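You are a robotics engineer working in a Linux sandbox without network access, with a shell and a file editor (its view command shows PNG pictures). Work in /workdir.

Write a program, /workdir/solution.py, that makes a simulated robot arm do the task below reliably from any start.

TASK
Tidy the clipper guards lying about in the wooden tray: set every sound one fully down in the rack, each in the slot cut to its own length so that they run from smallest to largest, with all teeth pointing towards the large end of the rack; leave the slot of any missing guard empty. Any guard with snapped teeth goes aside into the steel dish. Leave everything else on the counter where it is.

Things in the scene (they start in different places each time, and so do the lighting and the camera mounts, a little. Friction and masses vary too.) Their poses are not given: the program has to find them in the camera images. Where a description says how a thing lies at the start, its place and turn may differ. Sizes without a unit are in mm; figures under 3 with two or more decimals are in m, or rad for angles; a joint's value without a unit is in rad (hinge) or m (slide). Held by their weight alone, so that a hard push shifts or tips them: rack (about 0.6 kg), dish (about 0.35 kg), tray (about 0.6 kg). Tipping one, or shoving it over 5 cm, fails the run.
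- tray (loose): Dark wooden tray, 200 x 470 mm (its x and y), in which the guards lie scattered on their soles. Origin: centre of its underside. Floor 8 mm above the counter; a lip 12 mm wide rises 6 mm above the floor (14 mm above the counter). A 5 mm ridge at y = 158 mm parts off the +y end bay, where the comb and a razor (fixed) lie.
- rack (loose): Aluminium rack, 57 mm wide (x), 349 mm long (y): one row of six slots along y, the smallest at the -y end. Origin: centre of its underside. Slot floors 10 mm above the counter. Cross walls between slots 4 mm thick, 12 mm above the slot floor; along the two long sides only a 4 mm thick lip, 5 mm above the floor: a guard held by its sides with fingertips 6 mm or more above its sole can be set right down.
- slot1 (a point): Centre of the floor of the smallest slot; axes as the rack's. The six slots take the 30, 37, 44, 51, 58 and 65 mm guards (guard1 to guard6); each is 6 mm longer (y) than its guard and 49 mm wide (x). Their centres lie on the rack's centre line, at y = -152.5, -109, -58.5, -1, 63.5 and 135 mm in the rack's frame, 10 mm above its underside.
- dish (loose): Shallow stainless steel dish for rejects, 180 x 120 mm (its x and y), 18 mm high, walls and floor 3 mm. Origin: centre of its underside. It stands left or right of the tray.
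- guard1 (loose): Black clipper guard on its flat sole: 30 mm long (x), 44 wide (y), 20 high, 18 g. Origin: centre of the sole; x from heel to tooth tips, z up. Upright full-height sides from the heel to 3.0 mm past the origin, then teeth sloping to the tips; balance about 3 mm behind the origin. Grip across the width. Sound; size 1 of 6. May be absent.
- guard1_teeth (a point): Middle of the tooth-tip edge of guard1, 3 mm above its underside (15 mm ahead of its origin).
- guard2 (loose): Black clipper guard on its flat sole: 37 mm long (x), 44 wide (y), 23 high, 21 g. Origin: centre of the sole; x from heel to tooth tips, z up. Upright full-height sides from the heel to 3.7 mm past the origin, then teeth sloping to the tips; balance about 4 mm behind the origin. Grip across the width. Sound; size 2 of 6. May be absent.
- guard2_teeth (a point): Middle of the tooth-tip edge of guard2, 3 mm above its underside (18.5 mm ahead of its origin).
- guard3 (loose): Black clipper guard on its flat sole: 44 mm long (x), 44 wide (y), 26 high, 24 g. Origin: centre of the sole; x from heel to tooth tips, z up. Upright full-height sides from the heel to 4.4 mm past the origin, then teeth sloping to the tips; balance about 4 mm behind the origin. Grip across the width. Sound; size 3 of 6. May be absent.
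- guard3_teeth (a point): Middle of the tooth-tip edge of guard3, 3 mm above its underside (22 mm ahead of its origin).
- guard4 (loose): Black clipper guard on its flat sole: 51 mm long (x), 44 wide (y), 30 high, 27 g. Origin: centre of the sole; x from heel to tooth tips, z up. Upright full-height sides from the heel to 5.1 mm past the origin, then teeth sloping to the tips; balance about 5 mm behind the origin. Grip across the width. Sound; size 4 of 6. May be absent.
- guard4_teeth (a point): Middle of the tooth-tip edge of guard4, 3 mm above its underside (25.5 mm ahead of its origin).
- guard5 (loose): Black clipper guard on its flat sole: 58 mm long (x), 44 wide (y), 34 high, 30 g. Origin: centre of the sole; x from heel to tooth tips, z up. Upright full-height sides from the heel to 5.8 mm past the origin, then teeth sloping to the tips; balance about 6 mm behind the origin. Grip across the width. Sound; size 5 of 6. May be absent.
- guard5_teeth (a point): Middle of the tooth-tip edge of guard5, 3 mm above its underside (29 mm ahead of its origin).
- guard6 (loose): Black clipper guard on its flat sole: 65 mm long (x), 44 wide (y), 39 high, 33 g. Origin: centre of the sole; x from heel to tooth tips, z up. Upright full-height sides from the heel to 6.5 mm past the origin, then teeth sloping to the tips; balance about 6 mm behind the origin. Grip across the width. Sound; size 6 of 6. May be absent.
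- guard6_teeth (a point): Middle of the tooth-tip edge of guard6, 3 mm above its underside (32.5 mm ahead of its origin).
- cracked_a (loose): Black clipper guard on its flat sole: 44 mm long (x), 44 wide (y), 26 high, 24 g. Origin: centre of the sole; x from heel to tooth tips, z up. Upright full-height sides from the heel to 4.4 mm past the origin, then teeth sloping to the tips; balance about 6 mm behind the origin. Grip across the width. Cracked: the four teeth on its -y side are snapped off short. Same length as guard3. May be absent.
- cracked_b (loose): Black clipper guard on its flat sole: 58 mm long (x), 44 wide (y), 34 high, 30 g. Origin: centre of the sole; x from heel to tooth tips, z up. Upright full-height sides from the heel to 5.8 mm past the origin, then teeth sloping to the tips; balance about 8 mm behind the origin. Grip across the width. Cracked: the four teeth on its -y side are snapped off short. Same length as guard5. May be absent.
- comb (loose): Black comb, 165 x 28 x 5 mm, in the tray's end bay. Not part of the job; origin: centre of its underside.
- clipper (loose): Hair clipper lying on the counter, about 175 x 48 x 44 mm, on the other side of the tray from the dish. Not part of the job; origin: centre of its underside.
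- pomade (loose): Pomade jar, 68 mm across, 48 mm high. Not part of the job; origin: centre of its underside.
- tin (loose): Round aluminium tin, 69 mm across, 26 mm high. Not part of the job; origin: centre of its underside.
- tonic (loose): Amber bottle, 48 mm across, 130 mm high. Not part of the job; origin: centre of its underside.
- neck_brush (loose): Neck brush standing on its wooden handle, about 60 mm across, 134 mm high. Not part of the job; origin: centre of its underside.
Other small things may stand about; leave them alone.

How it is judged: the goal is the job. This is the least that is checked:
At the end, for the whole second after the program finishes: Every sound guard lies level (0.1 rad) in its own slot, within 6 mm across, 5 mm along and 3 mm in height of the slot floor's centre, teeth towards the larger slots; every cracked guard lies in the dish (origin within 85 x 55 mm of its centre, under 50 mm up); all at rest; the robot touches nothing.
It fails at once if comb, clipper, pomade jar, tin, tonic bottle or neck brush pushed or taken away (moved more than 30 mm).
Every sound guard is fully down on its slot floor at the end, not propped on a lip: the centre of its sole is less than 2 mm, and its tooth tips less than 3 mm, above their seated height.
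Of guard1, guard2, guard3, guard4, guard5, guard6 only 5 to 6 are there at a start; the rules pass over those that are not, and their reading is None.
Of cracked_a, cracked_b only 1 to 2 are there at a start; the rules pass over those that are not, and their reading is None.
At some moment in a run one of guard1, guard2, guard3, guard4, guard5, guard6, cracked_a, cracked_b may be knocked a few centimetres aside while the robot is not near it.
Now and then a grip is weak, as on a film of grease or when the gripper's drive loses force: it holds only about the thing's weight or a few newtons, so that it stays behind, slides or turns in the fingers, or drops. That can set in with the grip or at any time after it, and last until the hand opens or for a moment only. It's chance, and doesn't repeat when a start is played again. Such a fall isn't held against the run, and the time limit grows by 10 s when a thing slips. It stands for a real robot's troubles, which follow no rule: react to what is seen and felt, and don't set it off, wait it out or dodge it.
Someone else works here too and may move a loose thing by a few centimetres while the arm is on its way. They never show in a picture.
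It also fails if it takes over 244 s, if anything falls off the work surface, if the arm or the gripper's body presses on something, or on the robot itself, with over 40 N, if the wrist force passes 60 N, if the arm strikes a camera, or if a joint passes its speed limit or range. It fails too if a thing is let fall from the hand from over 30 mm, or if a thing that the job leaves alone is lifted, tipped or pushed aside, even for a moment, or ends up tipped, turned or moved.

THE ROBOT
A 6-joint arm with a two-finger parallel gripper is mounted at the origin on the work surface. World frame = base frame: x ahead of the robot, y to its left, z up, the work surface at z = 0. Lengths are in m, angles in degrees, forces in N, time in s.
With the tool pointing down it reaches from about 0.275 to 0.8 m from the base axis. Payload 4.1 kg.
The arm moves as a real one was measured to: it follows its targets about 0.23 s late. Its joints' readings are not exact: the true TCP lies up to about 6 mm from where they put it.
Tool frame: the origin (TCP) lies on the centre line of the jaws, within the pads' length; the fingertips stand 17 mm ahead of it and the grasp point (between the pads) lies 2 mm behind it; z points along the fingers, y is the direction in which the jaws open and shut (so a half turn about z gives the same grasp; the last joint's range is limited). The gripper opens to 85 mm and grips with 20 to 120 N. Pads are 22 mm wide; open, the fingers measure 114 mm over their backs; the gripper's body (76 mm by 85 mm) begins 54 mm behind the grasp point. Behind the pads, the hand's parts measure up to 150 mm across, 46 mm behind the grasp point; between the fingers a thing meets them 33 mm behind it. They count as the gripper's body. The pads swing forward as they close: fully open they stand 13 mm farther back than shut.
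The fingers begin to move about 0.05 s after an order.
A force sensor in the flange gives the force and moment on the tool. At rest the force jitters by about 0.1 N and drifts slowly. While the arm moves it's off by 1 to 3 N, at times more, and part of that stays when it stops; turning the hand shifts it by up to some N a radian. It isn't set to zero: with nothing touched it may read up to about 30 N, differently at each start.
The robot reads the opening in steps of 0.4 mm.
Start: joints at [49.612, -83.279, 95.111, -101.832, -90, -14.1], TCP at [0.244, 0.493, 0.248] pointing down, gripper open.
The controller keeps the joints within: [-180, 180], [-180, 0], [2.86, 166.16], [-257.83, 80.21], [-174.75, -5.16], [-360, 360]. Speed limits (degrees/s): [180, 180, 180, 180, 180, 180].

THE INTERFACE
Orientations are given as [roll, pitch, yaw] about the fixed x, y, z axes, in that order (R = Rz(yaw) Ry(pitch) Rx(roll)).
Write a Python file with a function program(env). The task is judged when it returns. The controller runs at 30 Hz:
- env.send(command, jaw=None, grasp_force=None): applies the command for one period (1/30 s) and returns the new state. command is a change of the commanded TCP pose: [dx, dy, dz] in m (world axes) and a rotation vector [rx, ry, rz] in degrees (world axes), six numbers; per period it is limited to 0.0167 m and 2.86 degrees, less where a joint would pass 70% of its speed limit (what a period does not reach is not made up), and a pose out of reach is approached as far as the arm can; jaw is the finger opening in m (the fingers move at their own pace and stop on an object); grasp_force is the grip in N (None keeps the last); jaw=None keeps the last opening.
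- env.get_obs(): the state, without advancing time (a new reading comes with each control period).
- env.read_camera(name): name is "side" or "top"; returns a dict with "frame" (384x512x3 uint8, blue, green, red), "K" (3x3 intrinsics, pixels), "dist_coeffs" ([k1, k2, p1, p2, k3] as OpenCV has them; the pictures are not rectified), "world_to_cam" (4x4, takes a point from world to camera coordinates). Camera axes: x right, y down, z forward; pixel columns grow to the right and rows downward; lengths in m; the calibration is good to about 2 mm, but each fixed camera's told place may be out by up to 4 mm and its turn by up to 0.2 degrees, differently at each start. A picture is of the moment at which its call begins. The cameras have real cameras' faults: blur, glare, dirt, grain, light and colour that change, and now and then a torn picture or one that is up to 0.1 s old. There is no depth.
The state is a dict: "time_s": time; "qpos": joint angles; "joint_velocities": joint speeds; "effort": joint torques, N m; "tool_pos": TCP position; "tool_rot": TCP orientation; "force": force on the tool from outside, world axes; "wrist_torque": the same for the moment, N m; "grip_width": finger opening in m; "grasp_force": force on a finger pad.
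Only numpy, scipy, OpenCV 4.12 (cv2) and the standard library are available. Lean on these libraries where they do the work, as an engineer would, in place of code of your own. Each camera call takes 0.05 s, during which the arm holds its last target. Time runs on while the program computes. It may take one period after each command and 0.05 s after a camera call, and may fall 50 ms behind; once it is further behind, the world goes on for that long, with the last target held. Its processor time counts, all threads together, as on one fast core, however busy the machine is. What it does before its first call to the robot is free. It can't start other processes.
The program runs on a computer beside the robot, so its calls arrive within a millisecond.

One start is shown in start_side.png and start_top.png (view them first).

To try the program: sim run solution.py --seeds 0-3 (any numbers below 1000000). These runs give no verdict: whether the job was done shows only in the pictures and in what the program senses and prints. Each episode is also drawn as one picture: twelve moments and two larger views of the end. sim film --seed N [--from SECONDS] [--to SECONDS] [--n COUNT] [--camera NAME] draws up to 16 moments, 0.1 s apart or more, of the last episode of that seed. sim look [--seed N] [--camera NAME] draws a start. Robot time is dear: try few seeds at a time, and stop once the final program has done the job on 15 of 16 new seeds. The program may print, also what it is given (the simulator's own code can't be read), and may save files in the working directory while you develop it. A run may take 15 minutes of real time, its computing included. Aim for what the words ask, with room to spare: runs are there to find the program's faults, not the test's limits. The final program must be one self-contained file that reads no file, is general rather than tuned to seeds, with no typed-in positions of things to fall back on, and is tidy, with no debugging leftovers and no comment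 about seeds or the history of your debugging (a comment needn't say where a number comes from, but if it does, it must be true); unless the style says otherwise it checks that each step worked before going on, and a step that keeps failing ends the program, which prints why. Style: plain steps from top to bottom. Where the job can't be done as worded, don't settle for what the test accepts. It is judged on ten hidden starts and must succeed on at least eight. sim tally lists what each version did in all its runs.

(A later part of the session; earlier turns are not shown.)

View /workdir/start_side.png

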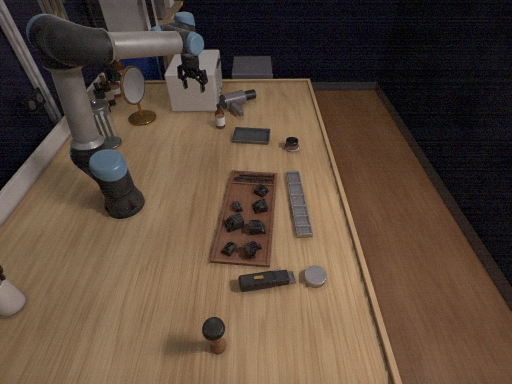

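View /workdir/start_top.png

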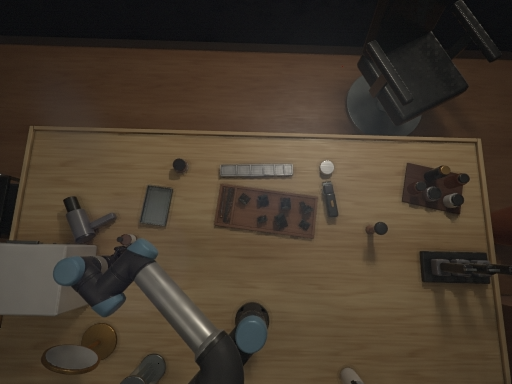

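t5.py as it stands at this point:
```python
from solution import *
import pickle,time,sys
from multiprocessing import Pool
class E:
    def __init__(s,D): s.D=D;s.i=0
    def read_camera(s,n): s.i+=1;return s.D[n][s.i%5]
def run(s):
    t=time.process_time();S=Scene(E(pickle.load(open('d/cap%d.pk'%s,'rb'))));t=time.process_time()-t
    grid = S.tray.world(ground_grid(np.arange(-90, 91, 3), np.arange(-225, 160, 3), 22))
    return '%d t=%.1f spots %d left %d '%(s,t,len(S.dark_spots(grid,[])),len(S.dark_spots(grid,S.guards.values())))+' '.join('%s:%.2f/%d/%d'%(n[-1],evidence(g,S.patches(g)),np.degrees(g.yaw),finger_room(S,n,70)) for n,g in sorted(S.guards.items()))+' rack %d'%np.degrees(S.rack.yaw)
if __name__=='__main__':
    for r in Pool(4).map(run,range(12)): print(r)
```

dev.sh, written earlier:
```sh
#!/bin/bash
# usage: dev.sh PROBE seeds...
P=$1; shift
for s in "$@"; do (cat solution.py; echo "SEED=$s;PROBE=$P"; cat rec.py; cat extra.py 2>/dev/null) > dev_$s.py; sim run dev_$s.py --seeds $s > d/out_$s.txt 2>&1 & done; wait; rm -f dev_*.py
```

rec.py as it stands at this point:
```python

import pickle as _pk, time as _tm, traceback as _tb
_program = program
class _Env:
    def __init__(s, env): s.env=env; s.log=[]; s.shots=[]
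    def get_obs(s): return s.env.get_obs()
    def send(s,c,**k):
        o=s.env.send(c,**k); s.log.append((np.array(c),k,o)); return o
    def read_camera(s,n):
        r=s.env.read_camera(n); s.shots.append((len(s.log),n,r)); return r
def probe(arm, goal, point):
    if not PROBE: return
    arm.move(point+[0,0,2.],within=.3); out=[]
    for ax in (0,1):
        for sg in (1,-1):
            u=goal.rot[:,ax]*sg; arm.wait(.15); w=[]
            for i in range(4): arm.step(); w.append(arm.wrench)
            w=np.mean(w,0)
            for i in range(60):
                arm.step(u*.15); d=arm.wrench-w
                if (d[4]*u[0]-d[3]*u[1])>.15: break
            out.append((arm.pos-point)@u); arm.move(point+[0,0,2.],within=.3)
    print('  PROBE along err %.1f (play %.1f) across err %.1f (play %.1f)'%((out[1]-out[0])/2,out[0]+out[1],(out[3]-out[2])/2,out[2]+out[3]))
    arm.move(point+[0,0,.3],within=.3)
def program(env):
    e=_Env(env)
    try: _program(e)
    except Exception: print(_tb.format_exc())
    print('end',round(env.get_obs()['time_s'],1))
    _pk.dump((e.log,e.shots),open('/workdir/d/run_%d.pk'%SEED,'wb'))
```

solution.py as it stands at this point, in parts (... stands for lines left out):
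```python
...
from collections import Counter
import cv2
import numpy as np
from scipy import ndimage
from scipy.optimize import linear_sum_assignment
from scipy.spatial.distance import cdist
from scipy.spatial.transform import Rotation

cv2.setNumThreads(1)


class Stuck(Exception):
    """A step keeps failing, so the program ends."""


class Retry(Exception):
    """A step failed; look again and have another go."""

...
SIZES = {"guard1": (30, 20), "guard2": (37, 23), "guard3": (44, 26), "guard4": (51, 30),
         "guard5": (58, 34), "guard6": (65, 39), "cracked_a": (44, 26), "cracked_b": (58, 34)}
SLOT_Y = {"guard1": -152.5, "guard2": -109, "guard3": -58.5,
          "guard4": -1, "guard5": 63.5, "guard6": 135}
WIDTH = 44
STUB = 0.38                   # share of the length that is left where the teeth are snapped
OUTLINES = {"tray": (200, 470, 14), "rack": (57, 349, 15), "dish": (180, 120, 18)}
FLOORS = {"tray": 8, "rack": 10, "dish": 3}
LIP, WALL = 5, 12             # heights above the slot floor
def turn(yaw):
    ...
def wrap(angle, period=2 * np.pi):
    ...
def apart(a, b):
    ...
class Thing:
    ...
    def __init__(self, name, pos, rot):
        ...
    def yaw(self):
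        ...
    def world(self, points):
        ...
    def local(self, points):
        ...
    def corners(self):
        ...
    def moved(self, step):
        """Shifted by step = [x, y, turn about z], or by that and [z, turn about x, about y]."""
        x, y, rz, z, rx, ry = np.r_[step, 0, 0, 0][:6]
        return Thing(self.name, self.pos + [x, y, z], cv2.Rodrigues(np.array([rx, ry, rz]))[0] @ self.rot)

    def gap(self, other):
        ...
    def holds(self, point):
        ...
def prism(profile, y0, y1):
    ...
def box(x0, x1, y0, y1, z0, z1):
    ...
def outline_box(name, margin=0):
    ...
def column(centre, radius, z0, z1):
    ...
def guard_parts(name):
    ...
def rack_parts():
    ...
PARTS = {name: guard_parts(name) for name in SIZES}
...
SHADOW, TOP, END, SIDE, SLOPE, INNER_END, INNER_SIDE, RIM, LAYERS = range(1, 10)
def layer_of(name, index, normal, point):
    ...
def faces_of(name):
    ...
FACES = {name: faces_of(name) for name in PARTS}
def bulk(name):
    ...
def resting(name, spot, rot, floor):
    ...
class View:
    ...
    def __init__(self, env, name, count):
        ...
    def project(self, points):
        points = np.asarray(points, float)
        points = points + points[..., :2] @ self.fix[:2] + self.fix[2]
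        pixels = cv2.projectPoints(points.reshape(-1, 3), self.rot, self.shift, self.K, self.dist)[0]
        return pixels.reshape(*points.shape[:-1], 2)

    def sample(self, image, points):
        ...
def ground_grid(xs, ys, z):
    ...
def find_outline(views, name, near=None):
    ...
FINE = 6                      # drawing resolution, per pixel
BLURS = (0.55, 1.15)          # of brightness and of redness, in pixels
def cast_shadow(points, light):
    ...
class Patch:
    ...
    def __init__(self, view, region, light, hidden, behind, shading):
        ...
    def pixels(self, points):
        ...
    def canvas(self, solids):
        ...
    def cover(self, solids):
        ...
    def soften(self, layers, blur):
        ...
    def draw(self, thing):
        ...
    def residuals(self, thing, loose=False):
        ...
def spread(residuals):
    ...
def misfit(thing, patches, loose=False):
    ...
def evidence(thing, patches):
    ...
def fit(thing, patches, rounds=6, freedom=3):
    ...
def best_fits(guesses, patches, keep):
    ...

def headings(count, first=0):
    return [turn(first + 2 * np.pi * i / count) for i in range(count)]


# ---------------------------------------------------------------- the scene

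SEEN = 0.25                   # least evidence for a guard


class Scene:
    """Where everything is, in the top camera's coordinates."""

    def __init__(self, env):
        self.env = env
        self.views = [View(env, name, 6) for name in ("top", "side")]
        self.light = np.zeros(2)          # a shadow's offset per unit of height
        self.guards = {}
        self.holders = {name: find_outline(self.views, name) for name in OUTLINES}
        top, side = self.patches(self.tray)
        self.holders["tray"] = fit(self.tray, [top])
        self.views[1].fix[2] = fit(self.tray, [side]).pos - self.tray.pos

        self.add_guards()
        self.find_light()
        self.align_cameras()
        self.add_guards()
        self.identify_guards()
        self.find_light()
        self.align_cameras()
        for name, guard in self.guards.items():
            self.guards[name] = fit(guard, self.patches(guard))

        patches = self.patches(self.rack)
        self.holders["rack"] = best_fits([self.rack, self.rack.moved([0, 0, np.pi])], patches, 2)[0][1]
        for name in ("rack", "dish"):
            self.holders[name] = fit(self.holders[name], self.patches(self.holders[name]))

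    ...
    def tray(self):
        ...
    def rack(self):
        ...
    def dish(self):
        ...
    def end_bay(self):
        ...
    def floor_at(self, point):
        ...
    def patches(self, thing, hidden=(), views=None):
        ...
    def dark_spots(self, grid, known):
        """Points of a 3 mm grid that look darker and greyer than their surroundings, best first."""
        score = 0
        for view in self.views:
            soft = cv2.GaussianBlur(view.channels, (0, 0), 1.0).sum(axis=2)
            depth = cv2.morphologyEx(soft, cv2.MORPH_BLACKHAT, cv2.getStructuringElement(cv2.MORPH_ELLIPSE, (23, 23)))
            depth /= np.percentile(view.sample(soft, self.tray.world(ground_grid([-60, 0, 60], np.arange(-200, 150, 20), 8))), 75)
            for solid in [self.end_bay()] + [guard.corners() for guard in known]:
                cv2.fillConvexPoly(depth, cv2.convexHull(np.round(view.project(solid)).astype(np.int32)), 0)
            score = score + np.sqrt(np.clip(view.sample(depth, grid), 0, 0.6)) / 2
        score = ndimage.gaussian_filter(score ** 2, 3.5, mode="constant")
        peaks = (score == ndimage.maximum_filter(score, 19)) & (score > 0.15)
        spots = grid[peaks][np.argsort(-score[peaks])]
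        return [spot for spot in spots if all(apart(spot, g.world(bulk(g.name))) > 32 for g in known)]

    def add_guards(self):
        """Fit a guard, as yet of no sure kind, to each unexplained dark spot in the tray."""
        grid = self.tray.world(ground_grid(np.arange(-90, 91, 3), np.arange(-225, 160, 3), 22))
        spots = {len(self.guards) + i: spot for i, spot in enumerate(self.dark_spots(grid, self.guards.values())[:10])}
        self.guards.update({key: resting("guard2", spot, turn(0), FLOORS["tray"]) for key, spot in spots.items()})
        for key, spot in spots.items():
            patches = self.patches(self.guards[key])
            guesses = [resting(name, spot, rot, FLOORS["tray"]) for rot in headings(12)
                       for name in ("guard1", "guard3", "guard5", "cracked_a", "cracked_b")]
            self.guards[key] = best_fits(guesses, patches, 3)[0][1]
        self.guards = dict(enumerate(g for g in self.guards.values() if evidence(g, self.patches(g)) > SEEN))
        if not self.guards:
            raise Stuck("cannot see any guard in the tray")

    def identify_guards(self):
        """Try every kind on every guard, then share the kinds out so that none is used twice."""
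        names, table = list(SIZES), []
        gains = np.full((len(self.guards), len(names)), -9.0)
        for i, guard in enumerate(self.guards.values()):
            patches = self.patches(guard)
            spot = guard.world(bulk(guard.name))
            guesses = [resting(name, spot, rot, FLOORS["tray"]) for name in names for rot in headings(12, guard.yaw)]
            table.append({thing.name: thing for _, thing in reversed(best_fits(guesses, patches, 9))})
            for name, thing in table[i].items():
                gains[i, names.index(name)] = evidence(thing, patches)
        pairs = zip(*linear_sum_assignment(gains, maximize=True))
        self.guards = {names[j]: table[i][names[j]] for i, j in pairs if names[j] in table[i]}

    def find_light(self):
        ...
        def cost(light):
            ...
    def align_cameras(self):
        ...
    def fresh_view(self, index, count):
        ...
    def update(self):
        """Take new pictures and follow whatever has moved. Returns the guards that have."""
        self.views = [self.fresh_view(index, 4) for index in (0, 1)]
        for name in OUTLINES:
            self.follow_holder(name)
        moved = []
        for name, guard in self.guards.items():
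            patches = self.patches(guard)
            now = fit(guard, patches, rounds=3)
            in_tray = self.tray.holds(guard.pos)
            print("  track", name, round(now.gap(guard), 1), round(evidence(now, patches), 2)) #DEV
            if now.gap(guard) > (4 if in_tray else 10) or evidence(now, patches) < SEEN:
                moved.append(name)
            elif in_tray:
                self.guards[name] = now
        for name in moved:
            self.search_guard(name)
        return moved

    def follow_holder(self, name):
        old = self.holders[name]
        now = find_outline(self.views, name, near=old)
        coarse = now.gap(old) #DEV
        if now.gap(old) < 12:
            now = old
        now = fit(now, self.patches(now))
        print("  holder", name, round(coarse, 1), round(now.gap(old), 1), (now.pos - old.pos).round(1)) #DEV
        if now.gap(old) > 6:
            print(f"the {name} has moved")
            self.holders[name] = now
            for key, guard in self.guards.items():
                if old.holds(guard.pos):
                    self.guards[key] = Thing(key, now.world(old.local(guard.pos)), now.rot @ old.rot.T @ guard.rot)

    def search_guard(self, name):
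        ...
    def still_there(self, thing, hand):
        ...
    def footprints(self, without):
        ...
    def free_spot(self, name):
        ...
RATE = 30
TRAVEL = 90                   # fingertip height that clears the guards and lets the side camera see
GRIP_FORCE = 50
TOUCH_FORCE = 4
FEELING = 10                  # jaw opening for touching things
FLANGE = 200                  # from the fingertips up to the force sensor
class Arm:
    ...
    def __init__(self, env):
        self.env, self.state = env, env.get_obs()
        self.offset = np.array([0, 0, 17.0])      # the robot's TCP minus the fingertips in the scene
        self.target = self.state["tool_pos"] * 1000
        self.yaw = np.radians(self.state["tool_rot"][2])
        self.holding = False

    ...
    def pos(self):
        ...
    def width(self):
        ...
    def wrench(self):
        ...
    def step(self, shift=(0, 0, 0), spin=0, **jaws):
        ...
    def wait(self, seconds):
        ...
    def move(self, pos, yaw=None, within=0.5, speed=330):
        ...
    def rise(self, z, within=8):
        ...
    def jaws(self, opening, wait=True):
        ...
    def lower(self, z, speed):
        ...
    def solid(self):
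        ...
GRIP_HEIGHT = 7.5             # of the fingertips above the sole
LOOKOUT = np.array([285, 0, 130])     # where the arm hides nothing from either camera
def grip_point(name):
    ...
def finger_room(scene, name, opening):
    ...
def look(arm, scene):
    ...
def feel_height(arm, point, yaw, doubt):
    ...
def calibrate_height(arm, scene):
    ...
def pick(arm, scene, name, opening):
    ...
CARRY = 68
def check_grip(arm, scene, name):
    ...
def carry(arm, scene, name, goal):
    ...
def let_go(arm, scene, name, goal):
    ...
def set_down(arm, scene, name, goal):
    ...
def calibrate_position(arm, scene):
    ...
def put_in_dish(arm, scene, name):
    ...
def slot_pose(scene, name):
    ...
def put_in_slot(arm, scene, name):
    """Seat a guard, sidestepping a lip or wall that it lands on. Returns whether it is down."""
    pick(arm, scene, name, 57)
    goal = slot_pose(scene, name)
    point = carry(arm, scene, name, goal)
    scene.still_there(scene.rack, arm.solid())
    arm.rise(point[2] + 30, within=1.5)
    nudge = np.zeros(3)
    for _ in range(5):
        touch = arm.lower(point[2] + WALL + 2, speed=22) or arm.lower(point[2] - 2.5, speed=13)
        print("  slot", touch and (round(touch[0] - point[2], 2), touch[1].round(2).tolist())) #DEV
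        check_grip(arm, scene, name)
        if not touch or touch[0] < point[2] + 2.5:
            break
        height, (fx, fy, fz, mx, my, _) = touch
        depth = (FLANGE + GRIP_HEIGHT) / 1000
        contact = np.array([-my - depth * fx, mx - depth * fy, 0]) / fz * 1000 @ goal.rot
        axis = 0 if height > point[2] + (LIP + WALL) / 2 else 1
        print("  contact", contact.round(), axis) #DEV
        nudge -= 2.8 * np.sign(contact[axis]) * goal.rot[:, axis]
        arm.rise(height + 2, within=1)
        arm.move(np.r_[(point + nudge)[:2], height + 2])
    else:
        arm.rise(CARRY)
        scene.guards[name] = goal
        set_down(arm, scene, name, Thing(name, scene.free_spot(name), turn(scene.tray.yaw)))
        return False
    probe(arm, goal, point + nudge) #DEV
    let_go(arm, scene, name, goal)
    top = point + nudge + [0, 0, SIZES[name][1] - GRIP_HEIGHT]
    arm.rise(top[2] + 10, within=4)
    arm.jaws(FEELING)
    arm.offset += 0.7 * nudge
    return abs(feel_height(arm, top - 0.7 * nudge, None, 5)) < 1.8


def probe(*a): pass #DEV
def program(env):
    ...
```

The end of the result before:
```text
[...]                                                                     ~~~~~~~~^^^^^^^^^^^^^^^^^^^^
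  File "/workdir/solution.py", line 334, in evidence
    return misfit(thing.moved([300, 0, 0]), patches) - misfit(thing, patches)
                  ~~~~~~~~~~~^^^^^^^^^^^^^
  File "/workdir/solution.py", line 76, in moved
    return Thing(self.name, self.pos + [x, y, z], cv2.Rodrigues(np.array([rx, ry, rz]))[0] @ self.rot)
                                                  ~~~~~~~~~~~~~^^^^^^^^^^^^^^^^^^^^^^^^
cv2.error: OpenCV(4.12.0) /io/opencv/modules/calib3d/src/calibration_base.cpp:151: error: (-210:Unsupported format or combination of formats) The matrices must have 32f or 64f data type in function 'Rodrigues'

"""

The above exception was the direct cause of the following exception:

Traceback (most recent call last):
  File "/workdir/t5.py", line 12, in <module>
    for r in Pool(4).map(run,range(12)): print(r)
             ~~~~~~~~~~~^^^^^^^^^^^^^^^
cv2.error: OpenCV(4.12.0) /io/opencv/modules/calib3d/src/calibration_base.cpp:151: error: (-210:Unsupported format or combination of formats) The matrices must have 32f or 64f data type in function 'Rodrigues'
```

```bash
cd /workdir; sed -i 's/np.r_\[step, 0, 0, 0\]\[:6\]/np.r_[step, np.zeros(3)][:6]/' solution.py; export OMP_NUM_THREADS=1 OPENBLAS_NUM_THREADS=1; python3 t5.py; python3 -c "
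import cProfile,t5,pstats
cProfile.run('t5.run(7)','d/p');pstats.Stats('d/p').sort_stats('tottime').print_stats(12)" | tail -20
```

```text
0 t=15.8 spots 8 left 3 a:0.92/166/7 b:0.94/-36/6 1:1.24/-42/20 2:1.20/-175/8 3:1.09/8/27 4:0.98/147/19 5:0.88/-4/41 6:0.96/-179/19 rack 1
1 t=14.4 spots 7 left 1 a:1.39/-148/17 b:1.01/-23/10 2:1.40/-139/24 3:1.35/-24/20 4:1.17/-166/16 5:1.12/-32/21 6:0.91/-166/56 rack 0
2 t=13.1 spots 6 left 4 a:1.15/-170/15 1:1.35/-19/23 2:1.14/158/45 3:1.13/-38/12 4:1.03/-172/27 5:1.02/-4/22 rack -3
3 t=15.4 spots 7 left 2 a:1.30/168/17 b:1.13/21/11 1:1.42/-46/33 2:0.24/-44/2 3:1.25/-44/28 4:1.10/-174/18 5:1.03/-23/1 6:0.79/-160/30 rack -2
4 t=14.6 spots 8 left 0 a:1.08/157/20 b:0.90/20/23 1:0.99/4/18 2:1.20/168/17 3:0.95/-22/18 4:0.84/-157/23 5:0.83/-9/18 6:0.86/-175/12 rack -2
5 t=13.6 spots 7 left 3 a:1.32/-147/9 1:1.49/10/8 2:1.28/-159/15 3:1.14/38/21 4:1.08/-173/14 5:0.94/30/17 6:0.95/-178/12 rack -3
6 t=11.9 spots 6 left 0 a:1.13/-162/1 2:1.04/-168/15 3:1.16/-38/6 4:0.86/160/45 5:0.90/26/8 6:0.78/153/23 rack 178
7 t=16.3 spots 8 left 4 a:1.43/-164/21 b:1.25/6/17 1:1.34/-18/13 2:1.08/146/19 3:1.32/13/16 4:1.14/146/33 5:1.02/-4/7 6:1.05/166/12 rack 2
8 t=15.4 spots 8 left 2 a:1.23/171/24 b:1.16/0/14 1:1.55/36/19 2:1.33/145/29 3:1.49/11/15 4:1.05/153/18 5:1.26/0/13 6:1.31/-141/26 rack -1
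9 t=14.5 spots 7 left 3 a:1.15/-136/22 b:1.08/16/9 2:1.25/-141/17 3:1.03/42/21 4:0.89/-174/13 5:0.85/-24/32 6:0.89/177/21 rack 3
10 t=14.0 spots 7 left 1 a:0.83/169/18 b:0.92/5/28 1:1.25/-29/27 2:1.12/175/14 4:0.98/-155/17 5:1.17/-35/23 6:0.86/-158/20 rack 2
11 t=15.0 spots 8 left 0 a:1.10/-153/19 b:0.94/-31/8 1:1.05/33/24 2:1.06/163/9 3:1.04/23/17 4:0.95/139/9 5:1.01/7/16 6:0.84/138/21 rack -2
         2411899 function calls in 18.804 seconds

   Ordered by: internal time
   List reduced from 295 to 12 due to restriction <12>

   ncalls  tottime  percall  cumtime  percall filename:lineno(function)
    25998    7.061    0.000    7.061    0.000 {projectPoints}
     7990    1.681    0.000   14.839    0.002 /workdir/solution.py:304(residuals)
       90    1.617    0.018    1.617    0.018 {matchTemplate}
     7990    1.394    0.000    9.607    0.001 /workdir/solution.py:286(draw)
    24340    0.795    0.000    0.795    0.000 {GaussianBlur}
    57506    0.638    0.000    0.638    0.000 {method 'reduce' of 'numpy.ufunc' objects}
    25758    0.512    0.000    8.163    0.000 /workdir/solution.py:271(pixels)
    25998    0.368    0.000    7.508    0.000 /workdir/solution.py:193(project)
    16336    0.273    0.000    0.893    0.000 /workdir/solution.py:283(soften)
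    54417    0.259    0.000    0.259    0.000 {fillConvexPoly}
```

```bash
cd /workdir; python3 - <<'E'
s=open('solution.py').read()
s=s.replace('''        points = np.asarray(points, float)
        points = points + points[..., :2] @ self.fix[:2] + self.fix[2]
        pixels = cv2.projectPoints(points.reshape(-1, 3), self.rot, self.shift, self.K, self.dist)[0]
        return pixels.reshape(*points.shape[:-1], 2)
''','''        """As cv2.projectPoints, which is too slow here because it also works out derivatives."""
        c = (points + points[..., :2] @ self.fix[:2] + self.fix[2]) @ self.rot.T + self.shift
        xy = c[..., :2] / c[..., 2:]
        k1, k2, p1, p2, k3 = self.dist
        r2, skew = (xy * xy).sum(axis=-1, keepdims=True), np.array([p2, p1])
        xy = xy * (1 + r2 * (k1 + r2 * (k2 + r2 * k3)) + 2 * xy @ skew[:, None]) + r2 * skew
        return xy @ self.K[:2, :2].T + self.K[:2, 2]
''')
s=s.replace('''        self.holders["rack"] = best_fits([self.rack, self.rack.moved([0, 0, np.pi])], patches, 2)[0][1]
        for name in ("rack", "dish"):
            self.holders[name] = fit(self.holders[name], self.patches(self.holders[name]))
''','''        rack = fit(self.rack, patches, rounds=8)
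        rack = fit(best_fits([rack.moved([0, y, 0]) for y in (-6, 0, 6)], patches, 3)[0][1], patches)
        swapped = fit(rack.moved([0, 0, np.pi]), patches)
        self.holders["rack"] = swapped if misfit(swapped, patches) < misfit(rack, patches) - 0.04 else rack
        self.holders["dish"] = fit(self.dish, self.patches(self.dish))
''')
s=s.replace("SEEN = 0.25 ","SEEN = 0.45 ")
s=s.replace("        return [spot for spot in spots if","        if DBG: print(np.sort(score[peaks])[::-1].round(2)) #DEV\n        return [spot for spot in spots if").replace("class Stuck","DBG=0 #DEV\nclass Stuck")
open('solution.py','w').write(s)
E
export OMP_NUM_THREADS=1 OPENBLAS_NUM_THREADS=1; python3 -c "
import t5,solution
solution.DBG=1
for s in range(12): print(t5.run(s))"
```

```text
[0.57 0.56 0.54 0.54 0.54 0.45 0.45 0.35]
[0.2  0.15]
[0.57 0.56 0.54 0.54 0.54 0.45 0.45 0.36]
[0.21 0.19 0.17]
0 t=9.6 spots 8 left 3 a:0.92/166/7 b:0.94/-36/6 1:1.24/-42/20 2:1.20/-175/8 3:1.09/8/27 4:0.98/147/19 5:0.88/-4/41 6:0.96/-179/19 rack 1
[0.58 0.58 0.56 0.56 0.55 0.52 0.51]
[0.2]
[0.58 0.58 0.56 0.56 0.55 0.52 0.52]
[0.19]
1 t=8.9 spots 7 left 1 a:1.39/-148/17 b:1.01/-23/10 2:1.40/-139/24 3:1.35/-24/20 4:1.17/-166/16 5:1.12/-32/21 6:0.91/-166/56 rack 0
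[0.59 0.57 0.57 0.54 0.52 0.51]
[0.23 0.18 0.15]
[0.58 0.57 0.56 0.54 0.51 0.51]
[0.23 0.21 0.18 0.17]
2 t=8.3 spots 6 left 4 a:1.15/-170/15 1:1.35/-19/23 2:1.14/158/45 3:1.13/-38/12 4:1.03/-172/27 5:1.02/-4/22 rack -3
[0.58 0.55 0.52 0.51 0.51 0.49 0.41]
[0.51 0.2  0.17]
[0.58 0.55 0.52 0.51 0.51 0.5  0.41]
[0.51 0.24 0.18 0.16 0.16]
3 t=12.0 spots 7 left 5 a:1.30/167/18 b:0.73/21/11 1:1.12/-46/33 3:1.26/-44/28 4:1.09/-173/18 5:0.99/-23/19 rack -2
[0.59 0.58 0.57 0.57 0.56 0.53 0.51 0.5 ]
[]
[0.58 0.58 0.57 0.56 0.56 0.53 0.52 0.5 ]
[0.16]
4 t=16.7 spots 8 left 0 a:1.08/157/20 b:0.90/20/23 1:0.99/4/18 2:1.20/168/17 3:0.95/-22/18 4:0.84/-157/23 5:0.83/-9/18 6:0.86/-175/12 rack -2
[0.57 0.57 0.56 0.55 0.54 0.52 0.49]
[0.18 0.15]
[0.58 0.57 0.57 0.55 0.55 0.53 0.5 ]
[0.2  0.18 0.17]
5 t=14.9 spots 7 left 3 a:1.32/-147/9 1:1.49/10/8 2:1.28/-159/15 3:1.14/38/21 4:1.08/-173/14 5:0.94/30/17 6:0.95/-178/12 rack -3
[0.57 0.57 0.56 0.55 0.54 0.52]
[]
[0.57 0.57 0.56 0.55 0.54 0.52]
[]
6 t=14.8 spots 6 left 0 a:1.13/-162/1 2:1.04/-168/15 3:1.16/-38/6 4:0.86/160/45 5:0.90/26/8 6:0.78/153/23 rack -1
[0.58 0.56 0.54 0.54 0.53 0.52 0.49 0.48]
[0.23 0.17]
[0.58 0.57 0.55 0.54 0.53 0.52 0.5  0.48]
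[0.27 0.23 0.2  0.19]
7 t=20.1 spots 8 left 4 a:1.44/-164/21 b:1.25/6/17 1:1.34/-18/13 2:1.08/145/19 3:1.32/13/16 4:1.14/146/33 5:1.02/-4/7 6:1.05/166/12 rack 2
[0.59 0.58 0.57 0.57 0.55 0.55 0.52 0.52]
[0.22 0.16]
[0.59 0.58 0.57 0.57 0.55 0.54 0.52 0.51]
[0.18 0.15]
8 t=16.9 spots 8 left 2 a:1.23/171/24 b:1.16/0/14 1:1.55/36/19 2:1.33/145/29 3:1.49/11/15 4:1.05/153/18 5:1.26/0/13 6:1.31/-141/26 rack -1
[0.59 0.56 0.55 0.55 0.54 0.54 0.53]
[0.2]
[0.59 0.56 0.56 0.55 0.55 0.54 0.54]
[0.22 0.17 0.17]
9 t=15.8 spots 7 left 3 a:1.15/-136/22 b:1.08/16/9 2:1.25/-141/17 3:1.03/42/21 4:0.89/-174/13 5:0.85/-24/32 6:0.89/177/21 rack 3
[0.59 0.57 0.53 0.5  0.49 0.47 0.46]
[0.19]
[0.58 0.57 0.53 0.5  0.49 0.46 0.45]
[0.17]
10 t=15.9 spots 7 left 1 a:0.83/169/18 b:0.92/5/28 1:1.25/-29/27 2:1.12/175/14 4:0.98/-155/17 5:1.17/-35/23 6:0.86/-158/20 rack 2
[0.48 0.48 0.48 0.44 0.43 0.43 0.43 0.39]
[]
[0.48 0.48 0.48 0.44 0.43 0.43 0.43 0.39]
[]
11 t=16.4 spots 8 left 0 a:1.10/-153/19 b:0.94/-31/8 1:1.05/33/24 2:1.06/163/9 3:1.04/23/17 4:0.95/139/9 5:1.01/7/16 6:0.84/138/21 rack -2
```

```bash
cd /workdir; python3 - <<'E'
s=open('solution.py').read()
s=s.replace("(score > 0.15)","(score > 0.22)")
s=s.replace("if evidence(g, self.patches(g)) > SEEN))","if evidence(g, self.patches(g)) > SEEN / 3))")
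s=s.replace('''        pairs = zip(*linear_sum_assignment(gains, maximize=True))
        self.guards = {names[j]: table[i][names[j]] for i, j in pairs if names[j] in table[i]}
''','''        if DBG: print(gains.round(2)) #DEV
        pairs = zip(*linear_sum_assignment(np.maximum(gains, SEEN), maximize=True))
        self.guards = {names[j]: table[i][names[j]] for i, j in pairs if gains[i, j] > SEEN}
''').replace("gains = np.full((len(self.guards), len(names)), -9.0)","gains = np.zeros((len(self.guards), len(names)))")
s=s.replace("        self.guards = dict(enumerate(g for","        if DBG: print([(g.name,g.pos.round(),round(np.degrees(g.yaw)),evidence(g,self.patches(g)).round(2)) for g in self.guards.values()]) #DEV\n        self.guards = dict(enumerate(g for")
open('solution.py','w').write(s)
E
export OMP_NUM_THREADS=1 OPENBLAS_NUM_THREADS=1; python3 -c "
import t5,solution,numpy
numpy.set_printoptions(legacy='1.25')
solution.DBG=1
for s in (3,4): print(t5.run(s))"; ./dev.sh 1 1 7; cat d/out_1.txt d/out_7.txt
```

```text
[0.58 0.55 0.52 0.51 0.51 0.49 0.41]
[('guard5', array([ 511., -124.,    8.]), 12, 0.57), ('guard3', array([520., -25.,   8.]), -41, 0.68), ('guard5', array([ 497., -218.,    8.]), -24, 0.57), ('cracked_a', array([ 420., -114.,    8.]), 171, 0.98), ('guard5', array([444.,  78.,   8.]), -155, 0.42), ('guard1', array([434., -22.,   8.]), -48, 1.03), ('cracked_b', array([532.,  72.,   8.]), 21, 0.77)]
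[]
[('guard5', array([ 511., -124.,    8.]), 12, 0.57), ('guard3', array([520., -25.,   8.]), -41, 1.08), ('guard5', array([ 497., -218.,    8.]), -24, 0.72), ('cracked_a', array([ 420., -114.,    8.]), 171, 1.06), ('guard5', array([444.,  78.,   8.]), -155, 0.47), ('guard1', array([434., -22.,   8.]), -48, 1.28), ('cracked_b', array([532.,  72.,   8.]), 21, 0.92)]
[[0.   0.   0.67 1.03 0.67 0.   0.   0.  ]
 [0.   0.87 1.24 0.89 0.73 0.   0.   0.  ]
 [0.   0.   0.38 0.63 0.79 0.51 0.   0.36]
 [0.78 0.8  0.77 0.   0.   0.   1.14 0.76]
 [0.   0.23 0.42 0.51 0.55 0.8  0.   0.24]
 [1.38 1.09 0.98 0.   0.   0.   0.84 0.  ]
 [0.   0.47 0.48 0.   0.57 0.59 0.75 1.04]]
[0.58 0.55 0.52 0.51 0.51 0.49 0.41]
[0.24]
3 t=15.5 spots 7 left 1 a:1.30/167/17 b:1.13/21/11 1:1.43/-46/33 3:1.25/-44/28 4:1.10/-173/18 5:0.90/-23/19 6:0.79/-160/30 rack -2
[0.59 0.58 0.57 0.57 0.56 0.53 0.51 0.5 ]
[('guard5', array([ 507., -181.,    8.]), -177, 0.52), ('guard5', array([ 404., -265.,    8.]), -162, 0.62), ('guard5', array([524., -91.,   8.]), -10, 0.79), ('guard3', array([440., -78.,   8.]), -24, 0.81), ('cracked_b', array([ 493., -272.,    8.]), 20, 0.81), ('guard3', array([540.,  -2.,   8.]), 169, 0.97), ('cracked_a', array([460.,  13.,   8.]), 157, 1.01), ('guard1', array([ 422., -167.,    8.]), 4, 0.82)]
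[]
[('guard5', array([ 507., -181.,    8.]), -177, 0.59), ('guard5', array([ 404., -265.,    8.]), -162, 0.6), ('guard5', array([524., -91.,   8.]), -10, 0.66), ('guard3', array([440., -78.,   8.]), -24, 0.95), ('cracked_b', array([ 493., -272.,    8.]), 20, 0.83), ('guard3', array([540.,  -2.,   8.]), 169, 0.97), ('cracked_a', array([460.,  13.,   8.]), 157, 1.06), ('guard1', array([ 422., -167.,    8.]), 4, 0.84)]
[[0.   0.   0.42 0.45 0.61 0.87 0.   0.  ]
 [0.   0.   0.67 0.8  0.63 0.   0.   0.  ]
 [0.   0.53 0.58 0.68 0.83 0.7  0.   0.66]
 [0.77 0.89 0.99 0.76 0.   0.   0.   0.  ]
 [0.   0.51 0.48 0.   0.55 0.   0.67 0.87]
 [0.92 1.15 0.98 0.74 0.   0.   0.   0.  ]
 [0.75 0.83 0.86 0.   0.   0.   1.08 0.89]
 [0.93 0.85 0.76 0.   0.   0.   0.7  0.  ]]
[0.58 0.58 0.57 0.56 0.56 0.53 0.52 0.5 ]
[]
4 t=15.8 spots 8 left 0 a:1.08/157/20 b:0.90/20/23 1:0.99/4/18 2:1.20/168/17 3:0.95/-22/18 4:0.84/-157/23 5:0.83/-9/18 6:0.86/-175/12 rack -2
seed 1: ran (50.21 s, 4.81 s of it while the program computed)
  peaks (forces smoothed over 0.04 s; joint_speed as a share of its limit): {'wrist_N': 11.65, 'joint_speed': 0.5}; upsets: ['guard5 knocked at 35.9 s']
  printed:
    found cracked_a, cracked_b, guard2, guard3, guard4, guard5, guard6
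      still rack 1.6 1.22
      feel (np.float64(5.83), [-3.01, -0.35, 11.29, -0.17, 0.75, -0.01])
      still guard2 0.7 1.33
      grip 42.7 52.3
      down (np.float64(0.98), [-2.65, 0.46, 13.54, 0.11, 0.54, 0.01])
      holder tray 6.7 4.3 [-1.   1.9  0. ]
      holder rack 5.3 1.4 [ 0.8 -0.2  0. ]
      holder dish 3.4 0.1 [-0. -0.  0.]
      track guard5 0.2 1.26
      track guard6 0.5 0.79
      track guard3 1.0 1.31
      track guard2 10.3 1.38
      track cracked_b 1.9 1.16
      track cracked_a 0.7 1.35
      track guard4 0.6 1.14
      search guard2 [(np.float64(1.31), array([545.,  48.,   8.]), 41)]
      calib guard2 True [-4.7  8.3  0. ] -0.0
    - guard6 25.9 12
      still guard6 0.8 0.94
      grip 43.1 53.1
      still rack 2.9 1.16
      slot (np.float64(1.82), [-1.23, -0.55, 10.49, 0.14, 0.28, 0.03])
      PROBE along err 0.8 (play 13.9) across err 1.2 (play 5.1)
    stopped: the arm does not get to [686. 195.  18.]
    end 48.9
seed 1 drawn, picture: /workdir/pics/film_15_1.png
1 run
seed 7: ran (51.98 s, 10.24 s of it while the program computed)
  peaks (forces smoothed over 0.04 s; joint_speed as a share of its limit): {'wrist_N': 10.59, 'joint_speed': 0.44}; upsets: ['guard4 knocked at 27.1 s']
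  printed:
    found cracked_a, cracked_b, guard1, guard2, guard3, guard4, guard5, guard6
      still rack 0.8 1.34
      feel (np.float64(5.77), [-3.28, -0.32, 10.8, -0.13, 0.87, -0.03])
      still guard2 0.4 1.08
      grip 42.7 51.7
      down (np.float64(0.61), [-2.45, -1.31, 11.89, -0.09, 0.63, 0.02])
      holder tray 5.1 5.5 [3.2 2.3 0. ]
      holder rack 3.5 0.6 [0.2 0.2 0. ]
      holder dish 3.6 0.1 [ 0.1 -0.   0. ]
      track guard6 0.3 1.03
      track guard4 18.2 0.59
      track guard5 0.7 1.01
      track cracked_b 5.7 0.58
      track guard3 0.2 1.36
      track cracked_a 0.1 1.41
      track guard2 4.2 1.07
      track guard1 0.2 1.33
      search guard4 [(np.float64(1.1), array([539., -83.,   8.]), 135), (np.float64(-0.1), array([666.,  11.,   0.]), -170), (np.float64(0.06), array([ 674., -125.,    0.]), -178)]
      search cracked_b [(np.float64(1.02), array([494., -69.,   8.]), 11)]
      search guard2 [(np.float64(1.04), array([470., 199.,   8.]), -36)]
      calib guard2 True [-2.8 -1.8  0. ] -2.0
    - guard6 30.9 19
      still guard6 1.2 0.94
      grip 43.1 53.4
      still rack 0.8 1.17
      slot (np.float64(1.57), [-2.42, -0.74, 12.45, 0.16, 0.34, 0.02])
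      PROBE along err -1.3 (play 5.8) across err 2.1 (play 4.4)
    stopped: the arm does not get to [689. 153.  18.]
    end 50.7
seed 7 drawn, picture: /workdir/pics/film_16_7.png
1 run
```

```bash
cd /workdir; python3 - <<'E'
s=open('solution.py').read()
s=s.replace('''        self.holders["dish"] = fit(self.dish, self.patches(self.dish))
''','''        for name in ("tray", "dish"):
            self.holders[name] = fit(self.holders[name], self.patches(self.holders[name]))
''')
s=s.replace("[0, 0, 17.0]","[0, 0, 21.0]").replace("touch[0] < point[2] + 2.5:","touch[0] < point[2] + 3.8:").replace("axis = 0 if height > point[2] + (LIP + WALL) / 2 else 1","axis = 0 if height > point[2] + 1.3 + (LIP + WALL) / 2 else 1")
s=s.replace("point[2] + WALL + 2, speed=22","point[2] + WALL + 3, speed=22").replace("arm.lower(point[2] - 2.5, speed=13)","arm.lower(point[2] - 1.5, speed=13)")
s=s.replace("DBG=0 #DEV","DBG=0;np.set_printoptions(legacy='1.25',suppress=True) #DEV")
s=s.replace('''print("  track", name, round(now.gap(guard), 1), round(evidence(now, patches), 2)) #DEV''','''print("  %s:%.1f/%.2f" % (name[-1], now.gap(guard), evidence(now, patches)), end="") #DEV''')
s=s.replace('''print("  holder", name, round(coarse, 1), round(now.gap(old), 1), (now.pos - old.pos).round(1)) #DEV''','''print("  %s:%.0f/%.1f" % (name, coarse, now.gap(old)), end="") #DEV''')
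s=s.replace("        for name in moved:\n","        print() #DEV\n        for name in moved:\n")
open('solution.py','w').write(s)
s=open('rec.py').read()
s=s.replace("[0,0,2.]","[0,0,3.3]").replace("    arm.move(point+[0,0,.3],within=.3)","    arm.lower(point[2]-1.5,10)").replace("range(60)","range(45)")
s=s.replace("    if not PROBE: return","    global PROBE\n    if PROBE<=0: return\n    PROBE-=1")
open('rec.py','w').write(s)
E
./dev.sh 3 0 4 9; cat d/out_{0,4,9}.txt
```

```text
seed 0: ran (56.42 s, 8.02 s of it while the program computed)
  peaks (forces smoothed over 0.04 s; joint_speed as a share of its limit): {'wrist_N': 11.89, 'joint_speed': 0.56}; upsets: ['guard2 knocked at 53.7 s']
  printed:
    found cracked_a, cracked_b, guard1, guard2, guard3, guard4, guard5, guard6
      still rack 0.6 1.33
      feel (1.75, [-2.95, 0.0, 11.28, -0.12, 0.83, -0.02])
      still guard1 0.9 1.57
      grip 42.3 51.2
      down (0.57, [-4.25, 1.57, 13.64, 0.38, 0.99, 0.01])
      tray:9/1.8  rack:3/0.1  dish:1/0.2  6:1.2/0.93  5:0.2/1.02  b:1.0/0.99  4:0.2/1.03  3:0.7/1.21  2:0.1/1.13  1:4.3/1.13  a:1.6/1.00
      search guard1 [(1.08, array([538., -73.,   8.]), 136), (0.13, array([575.,  12.,   8.]), -179)]
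      calib guard1 True [0.8 2.7 0. ] -1.8
    - guard6 28.6 15
      still guard6 2.4 0.82
      grip 43.1 53.3
      still rack 0.5 0.87
      slot (13.43, [-2.07, 0.31, 9.78, -0.05, 0.58, -0.06])
      contact [-11.  16.   0.] 0
      slot (1.87, [-1.86, -0.58, 10.42, 0.09, 0.41, 0.02])
      PROBE along err -1.3 (play 5.6) across err 0.8 (play 4.1)
      feel (0.04, [-2.75, -0.48, 9.81, -0.07, 0.65, -0.0])
      tray:9/2.5  rack:3/0.7  dish:1/0.2  6:2.2/0.53  5:0.2/1.03  b:0.4/1.01  4:1.2/0.83  3:5.6/0.33  2:15.1/0.19  a:0.3/0.96  1:0.5/1.15
      search guard3 [(0.28, array([468., 131.,   8.]), -92)]
    stopped: cannot find guard3 again
    end 55.1
seed 0 drawn, picture: /workdir/pics/film_18_0.png
1 run
seed 4: stopped at 123.94 s: the program stopped with an error, or used up its computing time (123.94 s, 10.09 s of it while the program computed)
  peaks (forces smoothed over 0.04 s; joint_speed as a share of its limit): {'wrist_N': 12.15, 'joint_speed': 0.53}
  printed:
    Traceback (most recent call last):
      File "/workdir/dev_4.py", line 922, in program
        _pk.dump((e.log,e.shots),open('/workdir/d/run_%d.pk'%SEED,'wb'))
        ~~~~~~~~^^^^^^^^^^^^^^^^^^^^^^^^^^^^^^^^^^^^^^^^^^^^^^^^^^^^^^^^
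    OSError: [Errno 27] File too large
    found cracked_a, cracked_b, guard1, guard2, guard3, guard4, guard5, guard6
      still rack 2.5 0.79
      feel (1.7, [-2.86, 0.32, 10.51, -0.04, 0.76, -0.03])
      still guard1 3.2 0.77
      grip 42.3 50.0
      down (2.37, [0.94, 1.78, 9.51, 0.47, -0.05, -0.03])
      tray:1/1.9  rack:4/0.5  dish:3/0.1  6:1.1/0.80  4:1.2/0.82  5:0.6/0.79  3:0.6/0.94  b:0.3/0.86  2:0.1/1.22  a:0.1/1.02  1:8.3/0.76
      search guard1 [(0.78, array([ 415., -174.,    8.]), -175)]
      calib guard1 True [-4.8  1.9  0. ] 0.9
    - guard6 27.6 18
      still guard6 1.2 0.35
    guard6 is no longer where it was
      tray:1/1.3  rack:4/0.7  dish:3/0.1  6:0.7/0.82  4:0.2/0.85  5:0.8/0.81  3:0.8/0.94  b:0.8/0.90  2:0.2/1.18  a:0.2/1.03  1:0.4/0.85
    - guard6 31.4 18
      still guard6 1.8 0.35
    guard6 is no longer where it was
      tray:1/1.5  rack:4/0.5  dish:3/0.0  6:0.7/0.83  4:0.8/0.84  5:1.4/0.77  3:0.6/0.92  b:0.8/0.86  2:0.1/1.20  a:0.3/1.01  1:0.7/0.81
    - guard6 35.1 19
      still guard6 1.4 0.39
    guard6 is no longer where it was
      tray:1/1.4  rack:4/0.5  dish:3/0.2  6:0.5/0.81  4:1.0/0.86  5:1.4/0.78  3:1.1/0.92  b:0.7/0.85  2:0.1/1.21  a:0.4/1.00  1:0.5/0.83
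    - guard6 39.0 19
      still guard6 2.2 0.41
    guard6 is no longer where it was
      tray:1/1.2  rack:4/0.5  dish:3/0.1  6:0.5/0.81  4:0.6/0.86  5:0.7/0.76  3:0.6/0.93  b:0.4/0.85  2:0.1/1.17  a:0.6/1.03  1:0.6/0.84
    - guard6 42.9 19
      still guard6 1.3 0.38
    guard6 is no longer where it was
      tray:1/1.5  rack:4/0.5  dish:3/0.0  6:0.4/0.80  4:0.5/0.81  5:0.8/0.76  3:0.4/0.96  b:1.0/0.86  2:0.3/1.22  a:0.3/1.02  1:0.2/0.85
    - guard6 46.5 18
      still guard6 1.4 0.45
      grip 43.5 52.8
      still rack 2.9 0.74
      slot (13.53, [-2.44, 0.79, 10.65, -0.02, 0.62, -0.06])
      contact [-18.  10.   0.] 0
      slot (1.91, [-2.48, -0.09, 11.42, 0.11, 0.49, 0.01])
      PROBE along err -1.9 (play 5.8) across err 0.4 (play 4.5)
      feel (0.07, [-2.25, -0.01, 10.7, -0.05, 0.68, 0.0])
      tray:1/2.2  rack:4/0.1  dish:3/0.0  6:2.7/0.55  4:0.3/0.83  5:1.0/0.78  3:0.8/0.97  b:1.1/0.91  2:0.3/1.20  a:0.3/0.99  1:0.6/0.82
    - guard5 72.1 26
      still guard5 1.3 0.55
      grip 43.1 53.5
      still rack 2.9 0.72
      slot (1.89, [-1.71, 0.71, 10.82, 0.02, 0.44, -0.02])
      PROBE along err -1.0 (play 5.6) across err 0.3 (play 4.4)
      feel (-0.01, [-2.77, 0.25, 9.04, 0.05, 0.57, 0.01])
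      tray:1/2.1  rack:4/0.4  dish:3/0.2  6:4.4/0.62  4:0.3/0.85  5:3.9/0.44  3:0.5/0.98  b:0.2/0.92  2:0.2/1.16  a:0.7/0.99  1:0.4/0.83
      search guard5 [(0.5, array([681.,  48.,  10.]), -85)]
    - guard5 95.5 17
      still guard5 4.4 0.5
      grip 43.5 48.7
      still rack 3.0 0.63
      slot (5.54, [-3.17, -1.27, 10.22, -0.05, 0.65, 0.04])
      contact [21.  0.  0.] 1
      slot (6.02, [-2.32, 0.82, 11.04, 0.18, 0.53, 0.04])
      contact [1. 4. 0.] 1
      slot (6.21, [-1.23, 1.64, 11.08, 0.35, 0.31, 0.03])
      contact [1. 5. 0.] 1
      slot (6.26, [-1.2, 1.04, 9.67, 0.22, 0.29, 0.02])
      contact [0. 4. 0.] 1
      slot (6.09, [-2.23, 0.63, 12.51, 0.06, 0.48, 0.02])
      contact [-5.  1.  0.] 1
      down (-0.33, [-1.83, 2.23, 14.65, 0.2, 0.58, 0.0])
      tray:1/2.8  rack:4/1.9  dish:3/0.1  6:6.5/0.41  4:1.0/0.84  3:0.8/0.96  b:0.4/0.91  2:0.7/1.17  a:0.2/0.99  1:1.1/0.80  5:5.7/0.73
      search guard6 [(0.39, array([682., 121.,  10.]), 92)]
    stopped: cannot find guard6 again
    end 123.9
seed 4 drawn, picture: /workdir/pics/film_17_4.png
1 run
seed 9: ran (61.9 s, 5.7 s of it while the program computed)
  peaks (forces smoothed over 0.04 s; joint_speed as a share of its limit): {'wrist_N': 11.82, 'joint_speed': 0.46}; upsets: ['rack was moved 22 mm at 6.1 s', 'cracked_b knocked at 36.2 s']
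  printed:
    found cracked_a, cracked_b, guard2, guard3, guard4, guard5, guard6
      still rack 5.0 0.3
      tray:12/2.3  rack:21/22.3the rack has moved
      dish:3/0.3  4:0.2/0.84  b:0.6/1.10  5:1.0/0.83  3:0.5/1.01  2:0.3/1.24  a:0.3/1.17  6:0.7/0.83
      still rack 0.5 1.19
      feel (1.67, [-2.83, 0.16, 10.44, -0.12, 0.76, -0.02])
      still guard2 1.5 1.13
      grip 42.7 51.9
      down (0.24, [-2.98, 1.72, 14.16, 0.39, 0.6, 0.02])
      tray:12/2.6  rack:4/0.4  dish:3/0.3  4:0.2/0.86  b:0.5/1.01  5:0.4/0.83  3:0.7/1.00  2:7.2/1.16  a:0.1/1.09  6:0.3/0.85
      search guard2 [(1.12, array([ 479., -113.,    8.]), 38)]
      calib guard2 True [2.9 2.1 0. ] -0.1
    - guard6 29.2 19
      still guard6 1.3 0.95
      grip 43.1 53.5
    guard6 slipped out of the fingers
      tray:12/2.7  rack:4/0.5  dish:3/0.4  4:1.5/0.75  b:9.1/0.14  5:0.4/0.81  3:0.6/0.97  a:0.4/1.11  6:5.6/0.50  2:1.3/0.51
      search cracked_b [(0.96, array([509., -64.,   8.]), 10)]
      search guard6 [(0.74, array([460., -22.,   8.]), 180)]
    - guard5 36.5 40
      still guard5 0.8 0.86
      grip 43.1 52.0
      still rack 1.0 0.77
      slot (2.74, [-1.82, 0.84, 10.99, 0.04, 0.41, -0.01])
      PROBE along err -0.8 (play 5.3) across err 1.9 (play 4.1)
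      feel (-0.04, [-2.25, 0.07, 10.62, 0.02, 0.54, 0.02])
      tray:12/2.4  rack:4/0.4  dish:3/0.4  4:0.8/0.95  5:5.2/0.39  3:0.5/0.95  a:0.2/1.14  2:1.8/0.95  b:1.5/0.92  6:0.5/0.75
      search guard5 [(0.39, array([680.,  98.,  10.]), 91), (0.11, array([678., 178.,  10.]), 3)]
    stopped: cannot find guard5 again
    end 60.6
seed 9 drawn, picture: /workdir/pics/film_19_9.png
1 run
```

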